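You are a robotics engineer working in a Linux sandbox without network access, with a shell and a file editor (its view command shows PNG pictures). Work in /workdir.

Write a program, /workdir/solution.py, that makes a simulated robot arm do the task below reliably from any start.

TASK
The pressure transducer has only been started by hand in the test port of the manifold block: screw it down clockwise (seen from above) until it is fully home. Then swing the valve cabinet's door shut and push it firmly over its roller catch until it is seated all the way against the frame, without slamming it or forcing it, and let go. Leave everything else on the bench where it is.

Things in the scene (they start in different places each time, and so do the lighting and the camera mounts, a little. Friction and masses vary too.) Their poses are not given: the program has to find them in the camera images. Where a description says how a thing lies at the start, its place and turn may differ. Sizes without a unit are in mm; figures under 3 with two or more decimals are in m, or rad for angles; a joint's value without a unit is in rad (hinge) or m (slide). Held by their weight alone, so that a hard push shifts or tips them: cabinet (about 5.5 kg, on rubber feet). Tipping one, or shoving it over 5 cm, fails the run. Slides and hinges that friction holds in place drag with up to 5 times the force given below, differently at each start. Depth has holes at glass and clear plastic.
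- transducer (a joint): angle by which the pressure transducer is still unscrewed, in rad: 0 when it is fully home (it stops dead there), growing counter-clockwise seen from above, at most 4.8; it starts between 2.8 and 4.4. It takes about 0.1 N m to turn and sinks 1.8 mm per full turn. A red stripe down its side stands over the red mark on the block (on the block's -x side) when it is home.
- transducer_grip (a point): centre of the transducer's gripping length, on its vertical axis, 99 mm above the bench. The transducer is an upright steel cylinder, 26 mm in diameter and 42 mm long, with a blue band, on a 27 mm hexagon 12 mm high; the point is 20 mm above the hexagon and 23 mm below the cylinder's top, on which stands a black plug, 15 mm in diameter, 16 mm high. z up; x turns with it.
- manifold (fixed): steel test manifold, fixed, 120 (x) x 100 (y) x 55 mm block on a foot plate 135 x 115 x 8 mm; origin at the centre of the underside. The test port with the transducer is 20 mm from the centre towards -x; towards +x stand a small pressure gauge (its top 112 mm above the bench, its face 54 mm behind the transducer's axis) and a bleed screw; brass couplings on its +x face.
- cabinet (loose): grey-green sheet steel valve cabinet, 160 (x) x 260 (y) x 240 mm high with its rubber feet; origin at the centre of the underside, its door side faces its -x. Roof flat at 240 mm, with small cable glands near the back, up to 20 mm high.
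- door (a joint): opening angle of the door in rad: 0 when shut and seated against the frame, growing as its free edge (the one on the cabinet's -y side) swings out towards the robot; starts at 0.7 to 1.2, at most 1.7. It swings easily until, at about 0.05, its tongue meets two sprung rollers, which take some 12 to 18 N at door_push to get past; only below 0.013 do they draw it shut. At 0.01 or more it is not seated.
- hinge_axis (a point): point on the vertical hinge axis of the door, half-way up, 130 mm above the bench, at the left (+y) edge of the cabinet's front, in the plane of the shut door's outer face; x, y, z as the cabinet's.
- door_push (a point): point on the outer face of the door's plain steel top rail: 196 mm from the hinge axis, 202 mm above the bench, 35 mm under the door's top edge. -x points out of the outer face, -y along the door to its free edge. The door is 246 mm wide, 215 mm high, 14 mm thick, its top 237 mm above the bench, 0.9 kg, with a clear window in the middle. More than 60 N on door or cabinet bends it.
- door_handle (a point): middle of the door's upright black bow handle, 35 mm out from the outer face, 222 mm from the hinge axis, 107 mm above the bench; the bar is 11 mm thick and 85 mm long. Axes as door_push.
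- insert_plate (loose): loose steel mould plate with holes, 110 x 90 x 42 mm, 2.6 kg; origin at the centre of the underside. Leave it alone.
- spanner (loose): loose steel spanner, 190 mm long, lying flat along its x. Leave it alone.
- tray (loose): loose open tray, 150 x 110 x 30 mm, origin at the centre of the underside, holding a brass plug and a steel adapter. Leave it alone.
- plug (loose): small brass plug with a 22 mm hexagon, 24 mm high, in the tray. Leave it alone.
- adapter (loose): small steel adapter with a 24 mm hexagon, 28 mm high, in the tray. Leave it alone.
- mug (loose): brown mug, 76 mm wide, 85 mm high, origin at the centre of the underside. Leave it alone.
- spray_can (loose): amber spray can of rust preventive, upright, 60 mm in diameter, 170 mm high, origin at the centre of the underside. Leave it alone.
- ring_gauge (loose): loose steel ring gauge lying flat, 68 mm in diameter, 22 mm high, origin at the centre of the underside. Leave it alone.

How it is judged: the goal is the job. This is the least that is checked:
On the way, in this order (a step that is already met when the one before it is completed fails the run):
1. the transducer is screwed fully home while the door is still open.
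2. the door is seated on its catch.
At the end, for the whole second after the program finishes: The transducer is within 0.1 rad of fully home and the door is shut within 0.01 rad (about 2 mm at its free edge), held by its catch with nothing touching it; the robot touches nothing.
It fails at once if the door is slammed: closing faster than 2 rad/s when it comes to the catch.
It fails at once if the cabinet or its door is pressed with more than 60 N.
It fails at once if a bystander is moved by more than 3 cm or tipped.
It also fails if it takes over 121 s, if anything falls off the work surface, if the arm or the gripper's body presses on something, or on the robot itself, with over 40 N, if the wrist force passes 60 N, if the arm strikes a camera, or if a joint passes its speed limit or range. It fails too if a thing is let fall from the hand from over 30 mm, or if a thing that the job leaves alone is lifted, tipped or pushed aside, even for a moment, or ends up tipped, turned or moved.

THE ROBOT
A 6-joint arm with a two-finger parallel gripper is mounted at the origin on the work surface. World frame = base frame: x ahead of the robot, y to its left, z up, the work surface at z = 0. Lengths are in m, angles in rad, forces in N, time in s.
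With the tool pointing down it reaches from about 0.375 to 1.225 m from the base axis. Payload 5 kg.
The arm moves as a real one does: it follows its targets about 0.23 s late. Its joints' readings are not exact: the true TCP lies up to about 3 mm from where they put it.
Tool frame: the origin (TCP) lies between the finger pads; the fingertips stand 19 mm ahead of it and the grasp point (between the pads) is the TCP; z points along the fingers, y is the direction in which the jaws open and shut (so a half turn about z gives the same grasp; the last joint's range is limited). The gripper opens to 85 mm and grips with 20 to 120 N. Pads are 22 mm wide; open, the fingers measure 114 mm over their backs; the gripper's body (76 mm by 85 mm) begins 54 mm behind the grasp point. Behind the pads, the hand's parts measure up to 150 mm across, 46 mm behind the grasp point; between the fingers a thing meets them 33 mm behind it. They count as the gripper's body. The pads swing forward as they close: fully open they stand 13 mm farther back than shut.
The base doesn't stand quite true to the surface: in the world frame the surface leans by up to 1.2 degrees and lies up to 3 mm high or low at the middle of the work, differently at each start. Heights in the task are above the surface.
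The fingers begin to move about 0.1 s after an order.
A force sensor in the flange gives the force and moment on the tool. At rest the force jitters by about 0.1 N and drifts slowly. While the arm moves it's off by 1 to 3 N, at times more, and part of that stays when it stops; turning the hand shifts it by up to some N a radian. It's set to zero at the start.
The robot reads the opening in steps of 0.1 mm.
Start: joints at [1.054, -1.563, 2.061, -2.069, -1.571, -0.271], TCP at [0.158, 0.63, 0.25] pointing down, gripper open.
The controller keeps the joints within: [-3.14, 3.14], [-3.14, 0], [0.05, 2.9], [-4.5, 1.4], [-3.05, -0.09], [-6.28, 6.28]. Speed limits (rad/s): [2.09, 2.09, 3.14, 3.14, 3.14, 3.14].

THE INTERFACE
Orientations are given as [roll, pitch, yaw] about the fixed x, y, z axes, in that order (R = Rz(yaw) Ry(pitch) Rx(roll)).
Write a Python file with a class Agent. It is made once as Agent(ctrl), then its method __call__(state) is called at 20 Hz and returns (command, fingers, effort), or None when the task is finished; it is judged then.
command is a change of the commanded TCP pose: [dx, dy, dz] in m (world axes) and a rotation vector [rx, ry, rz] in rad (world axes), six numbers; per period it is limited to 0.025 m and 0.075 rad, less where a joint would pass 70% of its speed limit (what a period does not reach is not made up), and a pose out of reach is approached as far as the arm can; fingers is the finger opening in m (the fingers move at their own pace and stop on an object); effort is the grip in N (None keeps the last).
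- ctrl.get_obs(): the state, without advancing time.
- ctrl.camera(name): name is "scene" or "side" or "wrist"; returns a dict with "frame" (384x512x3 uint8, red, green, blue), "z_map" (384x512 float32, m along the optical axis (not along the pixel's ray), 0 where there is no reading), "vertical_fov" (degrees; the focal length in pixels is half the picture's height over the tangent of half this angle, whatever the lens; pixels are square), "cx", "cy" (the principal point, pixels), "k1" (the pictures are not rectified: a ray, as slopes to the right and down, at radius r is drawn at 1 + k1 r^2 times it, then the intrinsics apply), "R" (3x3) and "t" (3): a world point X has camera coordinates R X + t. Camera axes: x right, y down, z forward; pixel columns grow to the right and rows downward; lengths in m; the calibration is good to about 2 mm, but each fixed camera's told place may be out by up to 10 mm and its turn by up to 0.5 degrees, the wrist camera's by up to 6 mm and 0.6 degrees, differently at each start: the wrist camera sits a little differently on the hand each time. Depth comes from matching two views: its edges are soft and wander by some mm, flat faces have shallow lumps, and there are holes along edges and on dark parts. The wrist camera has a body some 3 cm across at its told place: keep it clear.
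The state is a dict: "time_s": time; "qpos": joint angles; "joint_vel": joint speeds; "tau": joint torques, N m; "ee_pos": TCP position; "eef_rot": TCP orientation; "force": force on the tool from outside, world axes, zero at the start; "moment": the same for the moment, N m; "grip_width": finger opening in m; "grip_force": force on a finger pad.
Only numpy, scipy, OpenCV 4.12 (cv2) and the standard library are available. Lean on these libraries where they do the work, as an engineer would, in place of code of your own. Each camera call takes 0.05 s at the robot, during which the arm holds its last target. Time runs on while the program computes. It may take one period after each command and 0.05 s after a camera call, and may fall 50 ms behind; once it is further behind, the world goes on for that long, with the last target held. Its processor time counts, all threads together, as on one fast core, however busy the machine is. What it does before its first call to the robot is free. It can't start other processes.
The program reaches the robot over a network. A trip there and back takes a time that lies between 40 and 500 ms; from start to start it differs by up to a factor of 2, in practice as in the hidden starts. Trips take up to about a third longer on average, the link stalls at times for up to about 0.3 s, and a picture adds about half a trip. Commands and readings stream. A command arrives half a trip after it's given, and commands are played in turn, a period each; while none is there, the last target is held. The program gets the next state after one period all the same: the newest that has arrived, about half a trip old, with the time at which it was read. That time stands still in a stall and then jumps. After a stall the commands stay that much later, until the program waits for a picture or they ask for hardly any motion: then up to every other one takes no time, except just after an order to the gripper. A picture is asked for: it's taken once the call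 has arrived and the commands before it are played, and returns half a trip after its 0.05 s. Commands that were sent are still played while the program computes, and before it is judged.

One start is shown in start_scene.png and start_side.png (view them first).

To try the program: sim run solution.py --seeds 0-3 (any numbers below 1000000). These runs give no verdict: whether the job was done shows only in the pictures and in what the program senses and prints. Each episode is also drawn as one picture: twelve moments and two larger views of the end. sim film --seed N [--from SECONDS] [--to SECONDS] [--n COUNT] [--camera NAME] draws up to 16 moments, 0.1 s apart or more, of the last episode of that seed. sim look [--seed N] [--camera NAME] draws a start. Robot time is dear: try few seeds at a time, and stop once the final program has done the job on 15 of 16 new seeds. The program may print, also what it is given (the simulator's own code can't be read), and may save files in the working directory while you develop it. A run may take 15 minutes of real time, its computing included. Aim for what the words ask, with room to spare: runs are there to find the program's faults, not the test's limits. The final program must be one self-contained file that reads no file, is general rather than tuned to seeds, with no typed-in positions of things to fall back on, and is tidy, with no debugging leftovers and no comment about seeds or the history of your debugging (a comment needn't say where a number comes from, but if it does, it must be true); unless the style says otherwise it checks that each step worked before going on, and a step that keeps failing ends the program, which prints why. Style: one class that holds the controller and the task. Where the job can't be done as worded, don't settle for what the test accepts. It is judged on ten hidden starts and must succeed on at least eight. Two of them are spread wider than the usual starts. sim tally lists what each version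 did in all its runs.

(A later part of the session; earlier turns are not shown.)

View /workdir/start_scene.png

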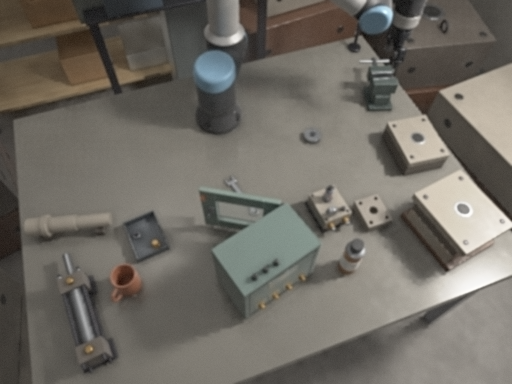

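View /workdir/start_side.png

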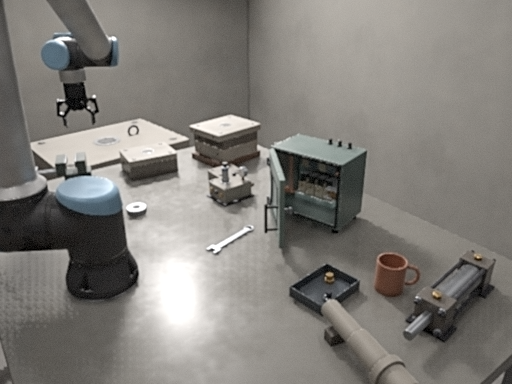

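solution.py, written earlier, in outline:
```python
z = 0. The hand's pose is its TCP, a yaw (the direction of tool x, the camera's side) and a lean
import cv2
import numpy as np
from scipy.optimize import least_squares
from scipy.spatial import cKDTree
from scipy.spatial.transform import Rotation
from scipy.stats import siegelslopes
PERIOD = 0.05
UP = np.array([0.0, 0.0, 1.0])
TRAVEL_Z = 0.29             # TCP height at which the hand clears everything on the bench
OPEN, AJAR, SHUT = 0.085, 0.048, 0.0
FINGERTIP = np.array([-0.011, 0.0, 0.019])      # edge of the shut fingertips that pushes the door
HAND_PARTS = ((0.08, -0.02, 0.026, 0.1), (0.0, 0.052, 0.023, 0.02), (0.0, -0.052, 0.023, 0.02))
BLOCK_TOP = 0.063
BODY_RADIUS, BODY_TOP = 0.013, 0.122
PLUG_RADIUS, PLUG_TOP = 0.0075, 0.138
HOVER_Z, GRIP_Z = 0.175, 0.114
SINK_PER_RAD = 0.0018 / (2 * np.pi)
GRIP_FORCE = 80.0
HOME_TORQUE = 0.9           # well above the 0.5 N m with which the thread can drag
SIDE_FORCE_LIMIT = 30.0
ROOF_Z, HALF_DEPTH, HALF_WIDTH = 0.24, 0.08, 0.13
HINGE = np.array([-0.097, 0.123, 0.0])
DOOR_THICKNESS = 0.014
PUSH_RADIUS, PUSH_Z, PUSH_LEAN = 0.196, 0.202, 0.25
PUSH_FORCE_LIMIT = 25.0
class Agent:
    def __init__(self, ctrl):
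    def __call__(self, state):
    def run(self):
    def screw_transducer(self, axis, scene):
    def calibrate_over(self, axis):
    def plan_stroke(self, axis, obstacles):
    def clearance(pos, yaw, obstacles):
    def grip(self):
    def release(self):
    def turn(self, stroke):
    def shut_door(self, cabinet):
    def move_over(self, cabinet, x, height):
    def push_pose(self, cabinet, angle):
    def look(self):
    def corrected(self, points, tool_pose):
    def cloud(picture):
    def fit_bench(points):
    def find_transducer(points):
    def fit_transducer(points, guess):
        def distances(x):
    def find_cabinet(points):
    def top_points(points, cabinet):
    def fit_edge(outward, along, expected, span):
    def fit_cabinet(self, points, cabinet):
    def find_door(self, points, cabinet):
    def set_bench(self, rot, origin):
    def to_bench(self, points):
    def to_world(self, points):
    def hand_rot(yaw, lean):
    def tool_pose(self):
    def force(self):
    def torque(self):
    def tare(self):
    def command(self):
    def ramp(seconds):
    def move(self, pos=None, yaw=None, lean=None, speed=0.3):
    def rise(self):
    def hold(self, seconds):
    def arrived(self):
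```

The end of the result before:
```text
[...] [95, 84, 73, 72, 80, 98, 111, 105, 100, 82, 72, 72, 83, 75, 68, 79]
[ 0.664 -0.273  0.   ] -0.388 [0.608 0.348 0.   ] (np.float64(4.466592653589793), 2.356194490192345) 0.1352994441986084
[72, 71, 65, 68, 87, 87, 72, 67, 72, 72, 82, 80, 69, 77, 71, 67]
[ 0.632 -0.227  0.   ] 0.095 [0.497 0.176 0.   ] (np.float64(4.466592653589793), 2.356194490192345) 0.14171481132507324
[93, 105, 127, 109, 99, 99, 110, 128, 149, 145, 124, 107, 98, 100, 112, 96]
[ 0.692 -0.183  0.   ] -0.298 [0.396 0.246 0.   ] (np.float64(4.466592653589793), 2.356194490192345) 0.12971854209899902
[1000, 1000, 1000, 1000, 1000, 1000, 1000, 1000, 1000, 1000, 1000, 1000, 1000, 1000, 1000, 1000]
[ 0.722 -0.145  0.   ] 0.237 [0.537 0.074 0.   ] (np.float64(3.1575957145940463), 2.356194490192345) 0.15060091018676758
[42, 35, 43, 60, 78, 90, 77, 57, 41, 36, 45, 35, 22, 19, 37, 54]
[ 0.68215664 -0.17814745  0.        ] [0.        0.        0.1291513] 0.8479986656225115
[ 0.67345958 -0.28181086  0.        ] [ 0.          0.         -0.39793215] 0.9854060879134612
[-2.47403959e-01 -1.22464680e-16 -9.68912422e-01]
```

```bash
cd /workdir; cat solution.py devtail.py > dev.py; sim run dev.py --seeds 1-2
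```

```text
seed 1: ran (65.28 s, 0.12 s of it while the program computed)
  peaks (forces smoothed over 0.04 s; joint_speed as a share of its limit): {'wrist_N': 28.25, 'joint_speed': 0.38}
  printed:
    0.0 find_cabinet [array([ 0.6806, -0.1717,  0.    ]), array([0.    , 0.    , 0.1419])]
    0.0 find_transducer [0.6125 0.2958 0.    ]
    4.5 fit_transducer [0.6037 0.297  0.    ]
    9.5 fit_transducer [0.614  0.3028 0.    ]
    9.5 plan_stroke [np.float64(4.4666), np.float64(2.3562)]
    12.2 fit_transducer [0.6085 0.2998 0.    ]
    40.8 fit_cabinet [array([ 0.679 , -0.1723,  0.    ]), array([0.    , 0.    , 0.1315])]
    40.8 find_door 0.8412
    Done: the transducer is home and the door is seated.
    data/run_0.681_-0.172.pkl
seed 2: ran (65.28 s, 0.22 s of it while the program computed)
  peaks (forces smoothed over 0.04 s; joint_speed as a share of its limit): {'wrist_N': 21.93, 'joint_speed': 0.39}
  printed:
    0.0 find_cabinet [array([ 0.6643, -0.2734,  0.    ]), array([ 0.    ,  0.    , -0.3883])]
    0.0 find_transducer [0.608  0.3483 0.    ]
    4.3 fit_transducer [0.615  0.3336 0.    ]
    9.2 fit_transducer [0.6125 0.345  0.    ]
    9.2 plan_stroke [np.float64(4.4666), np.float64(2.3562)]
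    11.9 fit_transducer [0.6135 0.339  0.    ]
    40.8 fit_cabinet [array([ 0.6689, -0.2844,  0.    ]), array([ 0.    ,  0.    , -0.3939])]
    40.8 find_door 0.9832
    Done: the transducer is home and the door is seated.
    data/run_0.664_-0.273.pkl
seed 1 drawn, picture: /workdir/pics/film_10_1.png
seed 2 drawn, picture: /workdir/pics/film_10_2.png
2 run
```

```bash
cd /workdir; cat > plot.py <<'E'
import pickle,sys,numpy as np,cv2
from solution import *
def panel(t,ys,lo,hi,title,W=900,H=260,marks=()):
    im=np.full((H,W,3),255,np.uint8); X=lambda v:((np.asarray(v)-t.min())/(np.ptp(t)+1e-9)*(W-40)+35).astype(int); Y=lambda v:((hi-np.clip(v,lo,hi))/(hi-lo)*(H-30)+15).astype(int)
    for v in np.linspace(lo,hi,7): cv2.line(im,(35,Y(v)),(W,Y(v)),(220,)*3); cv2.putText(im,f'{v:.3g}',(0,Y(v)),0,.35,(0,0,0))
    for v in np.linspace(t.min(),t.max(),11): cv2.line(im,(X(v),0),(X(v),H),(235,)*3); cv2.putText(im,f'{v:.1f}',(X(v)-10,H-2),0,.35,(0,0,0))
    for y,c in zip(ys,[(0,0,255),(0,160,0),(255,0,0),(0,0,0),(200,0,200)]): cv2.polylines(im,[np.c_[X(t),Y(np.asarray(y))].astype(np.int32)],False,c)
    cv2.putText(im,title,(60,12),0,.45,(0,0,0)); return im
cols=[]
for f in sys.argv[1:]:
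    d=pickle.load(open(f,'rb')); L=d['log']
    idx=[i for i,l in enumerate(L) if 'grip' in l['ph'] or 'release' in l['ph']]; S=L[idx[0]:idx[-1]+20]
    g=lambda S,k:np.array([l[k] for l in S]); t=g(S,'time_s')
    ps=[panel(t,[*g(S,'F').T],-30,30,f+' F'),panel(t,[g(S,'T'),g(S,'grip_force')/100,g(S,'grip_width')*20,g(S,'qpos')[:,5]/3+1],-.6,3,'T grip width q6')]
    cab=[n[1] for n in d['notes'] if n[0]=='fit_cabinet'][0]
    S=[l for l in L if l['ph'].startswith('shut_door') and l['mpos'][2]<.24]; t=g(S,'time_s')
    tip=g(S,'mpos')+Rotation.from_euler('xyz',g(S,'eef_rot')).apply(FINGERTIP); loc=cab[1].inv().apply(tip-cab[0])-HINGE; F=cab[1].inv().apply(g(S,'F'))
    ps.append(panel(t,[*(-F.T),np.clip(-loc[:,0]*1000,-10,30)],-10,32,'door F, gap mm'))
    m=loc[:,0]>-.022; ps.append(panel(loc[m,0]*1000,[*(-F[m].T)],-10,32,'F vs x'))
    cols.append(np.vstack(ps))
cv2.imwrite('a.png',np.hstack(cols))
E
python3 plot.py data/run_0.681_-0.172.pkl data/run_0.664_-0.273.pkl
```

View /workdir/a.png

View /workdir/pics/film_10_1.png

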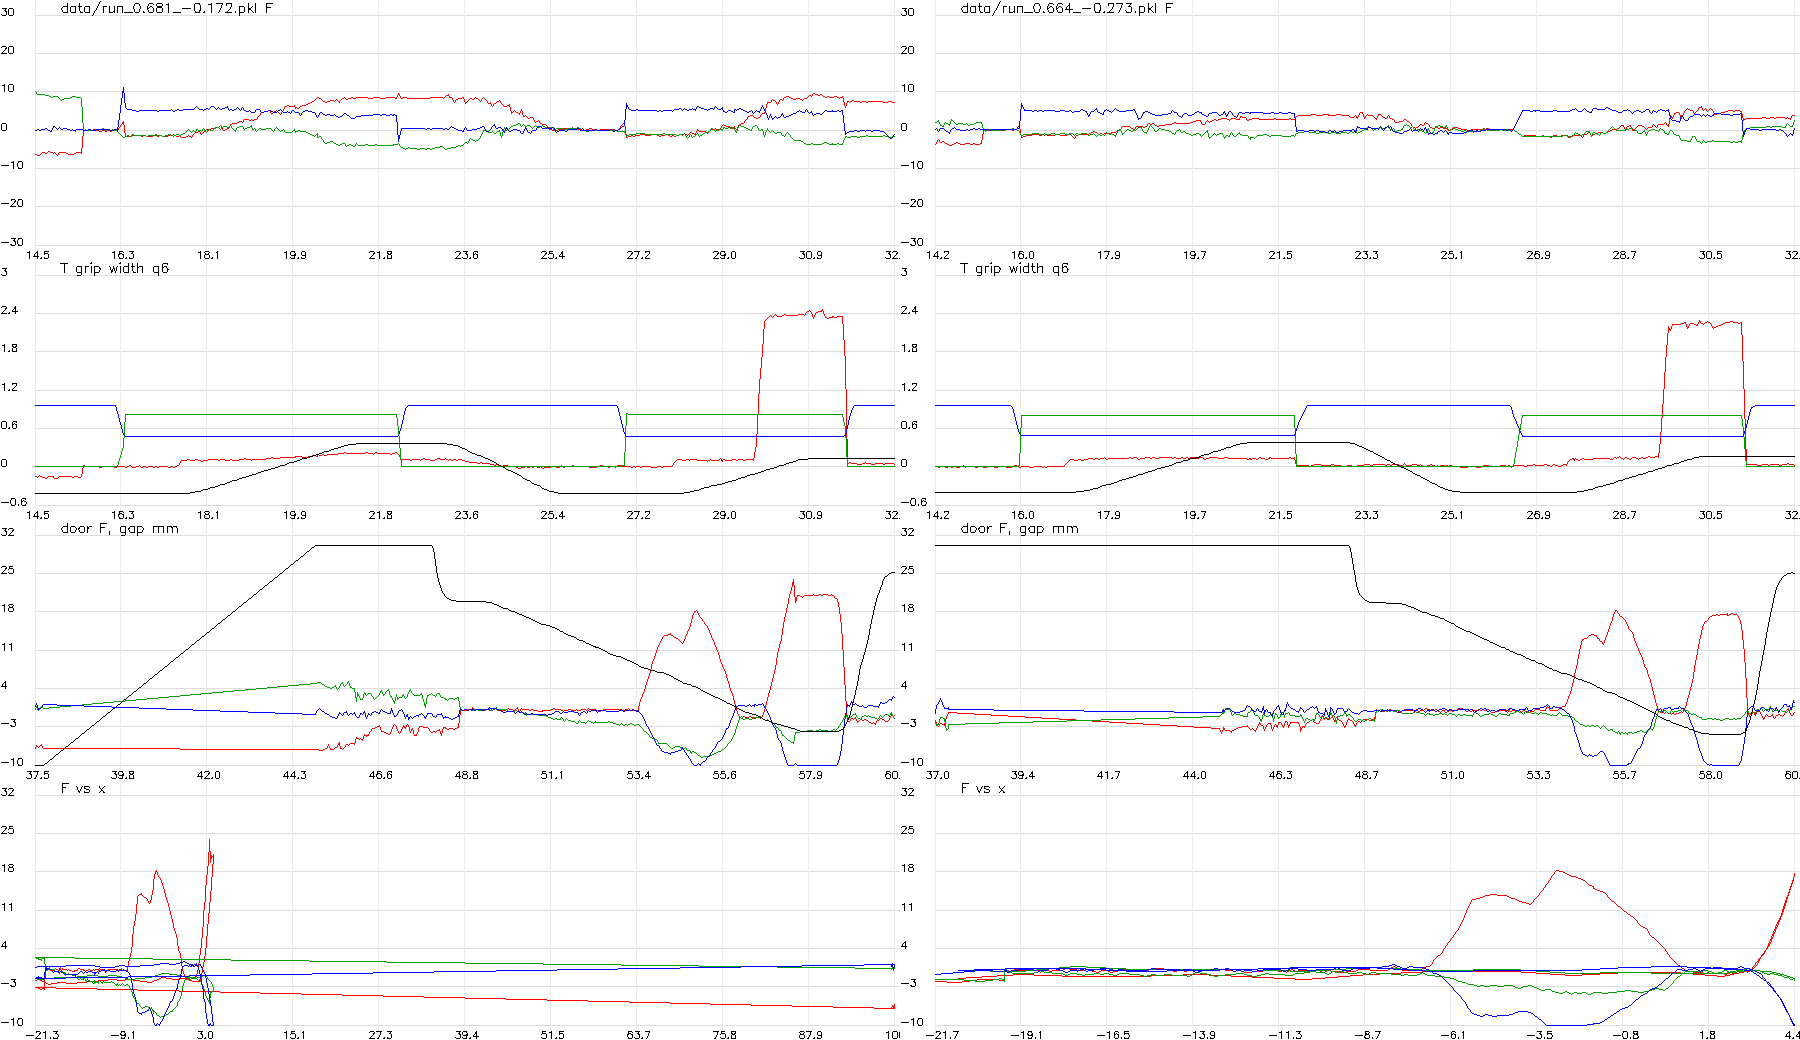

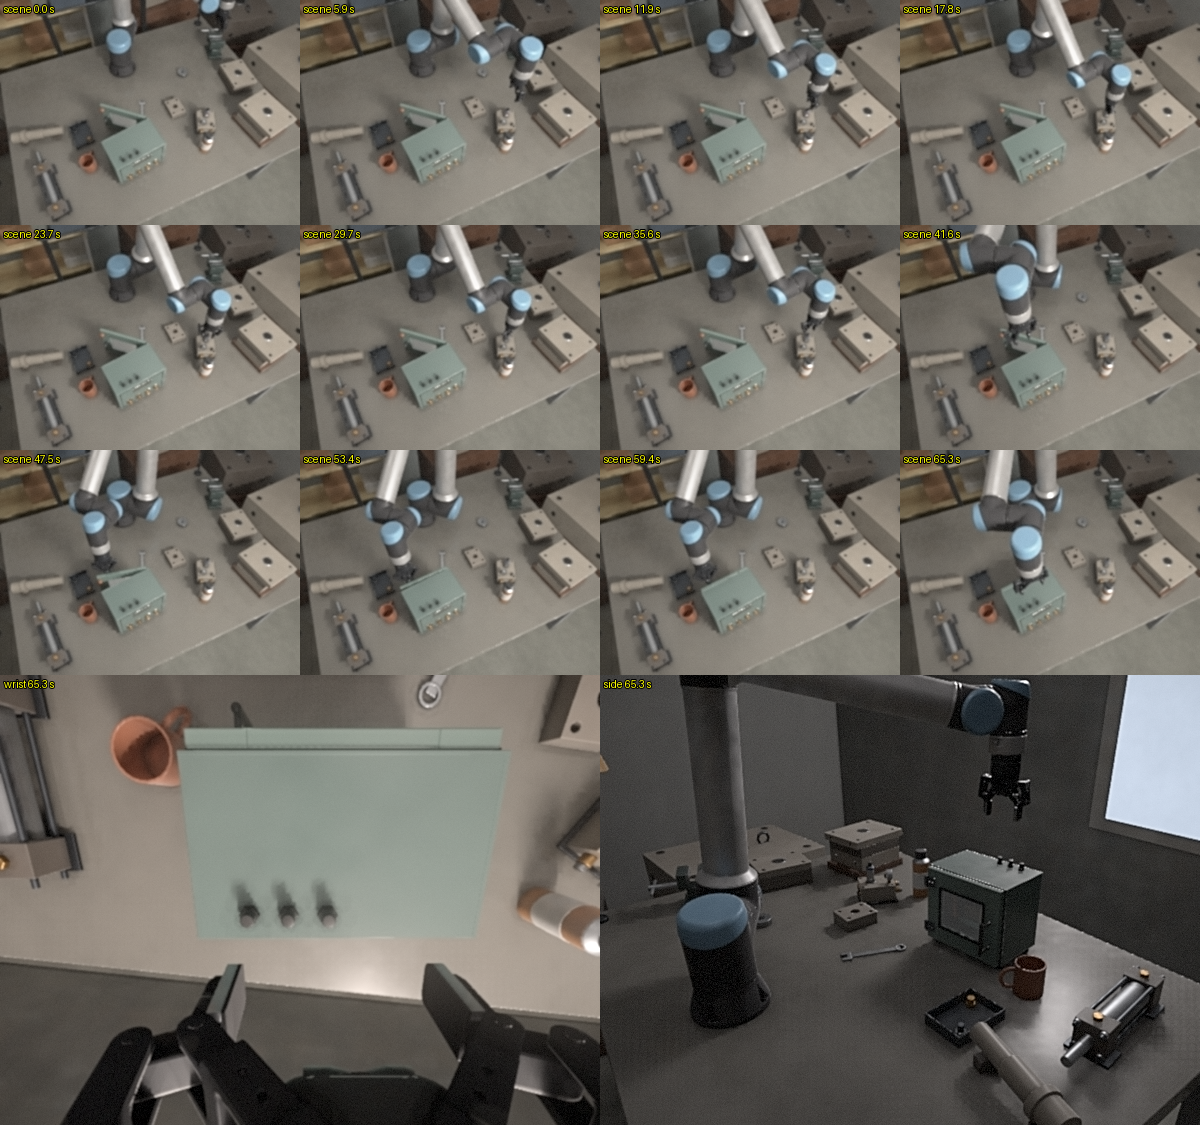

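```bash
cd /workdir; cat > an3.py <<'E'
import pickle,sys,numpy as np,cv2
from solution import *
def setup(p):
    a=Agent(None); a.bench_rot,a.bench_origin=p['bench']; a.mount_rot,a.mount_shift=p['mount']; a.state=p['state']
    return a,a.corrected(a.cloud(p['pic']),a.tool_pose())
def sample(a,pic,X):
    pos,rot=a.tool_pose(); sh=X.shape[:-1]; X=X.reshape(-1,3)
    W=rot.apply(a.mount_rot.inv().apply(rot.inv().apply(a.to_world(X)-pos)-a.mount_shift))+pos
    f=192/np.tan(np.radians(pic['vertical_fov'])/2); K=np.array([[f,0,pic['cx']],[0,f,pic['cy']],[0,0,1]])
    uv=cv2.projectPoints(W,cv2.Rodrigues(pic['R'])[0],pic['t'],K,np.array([pic['k1'],0,0,0]))[0].reshape(*sh,2).astype(np.float32)
    return cv2.remap(pic['frame'],uv,None,cv2.INTER_LINEAR)
rows=[]
for f in sys.argv[1:]:
    d=pickle.load(open(f,'rb')); ax=[n[1] for n in d['notes'] if n[0]=='fit_transducer'][2]
    for k in (3,4):
        p=d['pics'][k]; a,P=setup(p); ax=a.fit_transducer(P,ax)
        az=np.radians(np.arange(360)); u=np.stack([np.cos(az),np.sin(az),0*az],-1)
        side=sample(a,p['pic'],ax+u*.013+np.linspace(.125,.065,60)[:,None,None]*UP)
        top=sample(a,p['pic'],ax+u*np.linspace(.013,.038,25)[:,None,None]+BLOCK_TOP*UP)
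        im=np.vstack([side,top]).astype(float); red=(im[...,0]-im[...,1])/(im.sum(-1)/3+20)
        rows.append(cv2.resize(np.hstack([im[...,::-1],np.clip(red*600,0,255)[...,None].repeat(3,2)]).astype(np.uint8),None,fx=2.5,fy=2.5))
    p=d['pics'][-1]; a,P=setup(p); cab=[n[1] for n in d['notes'] if n[0]=='fit_cabinet'][0]
    x,y,z=a.top_points(P,cab).T
    print('front',a.fit_edge(-x,y,.097,(-.115,.115)),'back',a.fit_edge(x,y,.08,(-.12,.12)),'\nl',a.fit_edge(y,x,.13,(-.07,.07)),'r',a.fit_edge(-y,x,.13,(-.07,.07)))
    print('door ends',np.percentile(y[x<-.086],[.2,99.8]))
cv2.imwrite('a.png',np.vstack(rows))
E
python3 an3.py data/run_0.681_-0.172.pkl data/run_0.664_-0.273.pkl
```

View /workdir/a.png

```text
front SiegelslopesResult(slope=np.float64(0.0044695297827137895), intercept=np.float64(0.09303689997080686)) back SiegelslopesResult(slope=np.float64(0.00017157977477325412), intercept=np.float64(0.07929139000092289)) 
l SiegelslopesResult(slope=np.float64(-0.0005796242242905335), intercept=np.float64(0.12778420739808666)) r SiegelslopesResult(slope=np.float64(-0.004966863529295947), intercept=np.float64(0.13016096068965627))
door ends [-0.1225564   0.11938989]
front SiegelslopesResult(slope=np.float64(0.0023923051192934635), intercept=np.float64(0.0929429532532804)) back SiegelslopesResult(slope=np.float64(-0.001283103009794946), intercept=np.float64(0.08007553931738022)) 
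l SiegelslopesResult(slope=np.float64(-0.019893644080800375), intercept=np.float64(0.12859285809247084)) r SiegelslopesResult(slope=np.float64(0.0032158757688136464), intercept=np.float64(0.12919382538517715))
door ends [-0.12173304  0.12011099]
```

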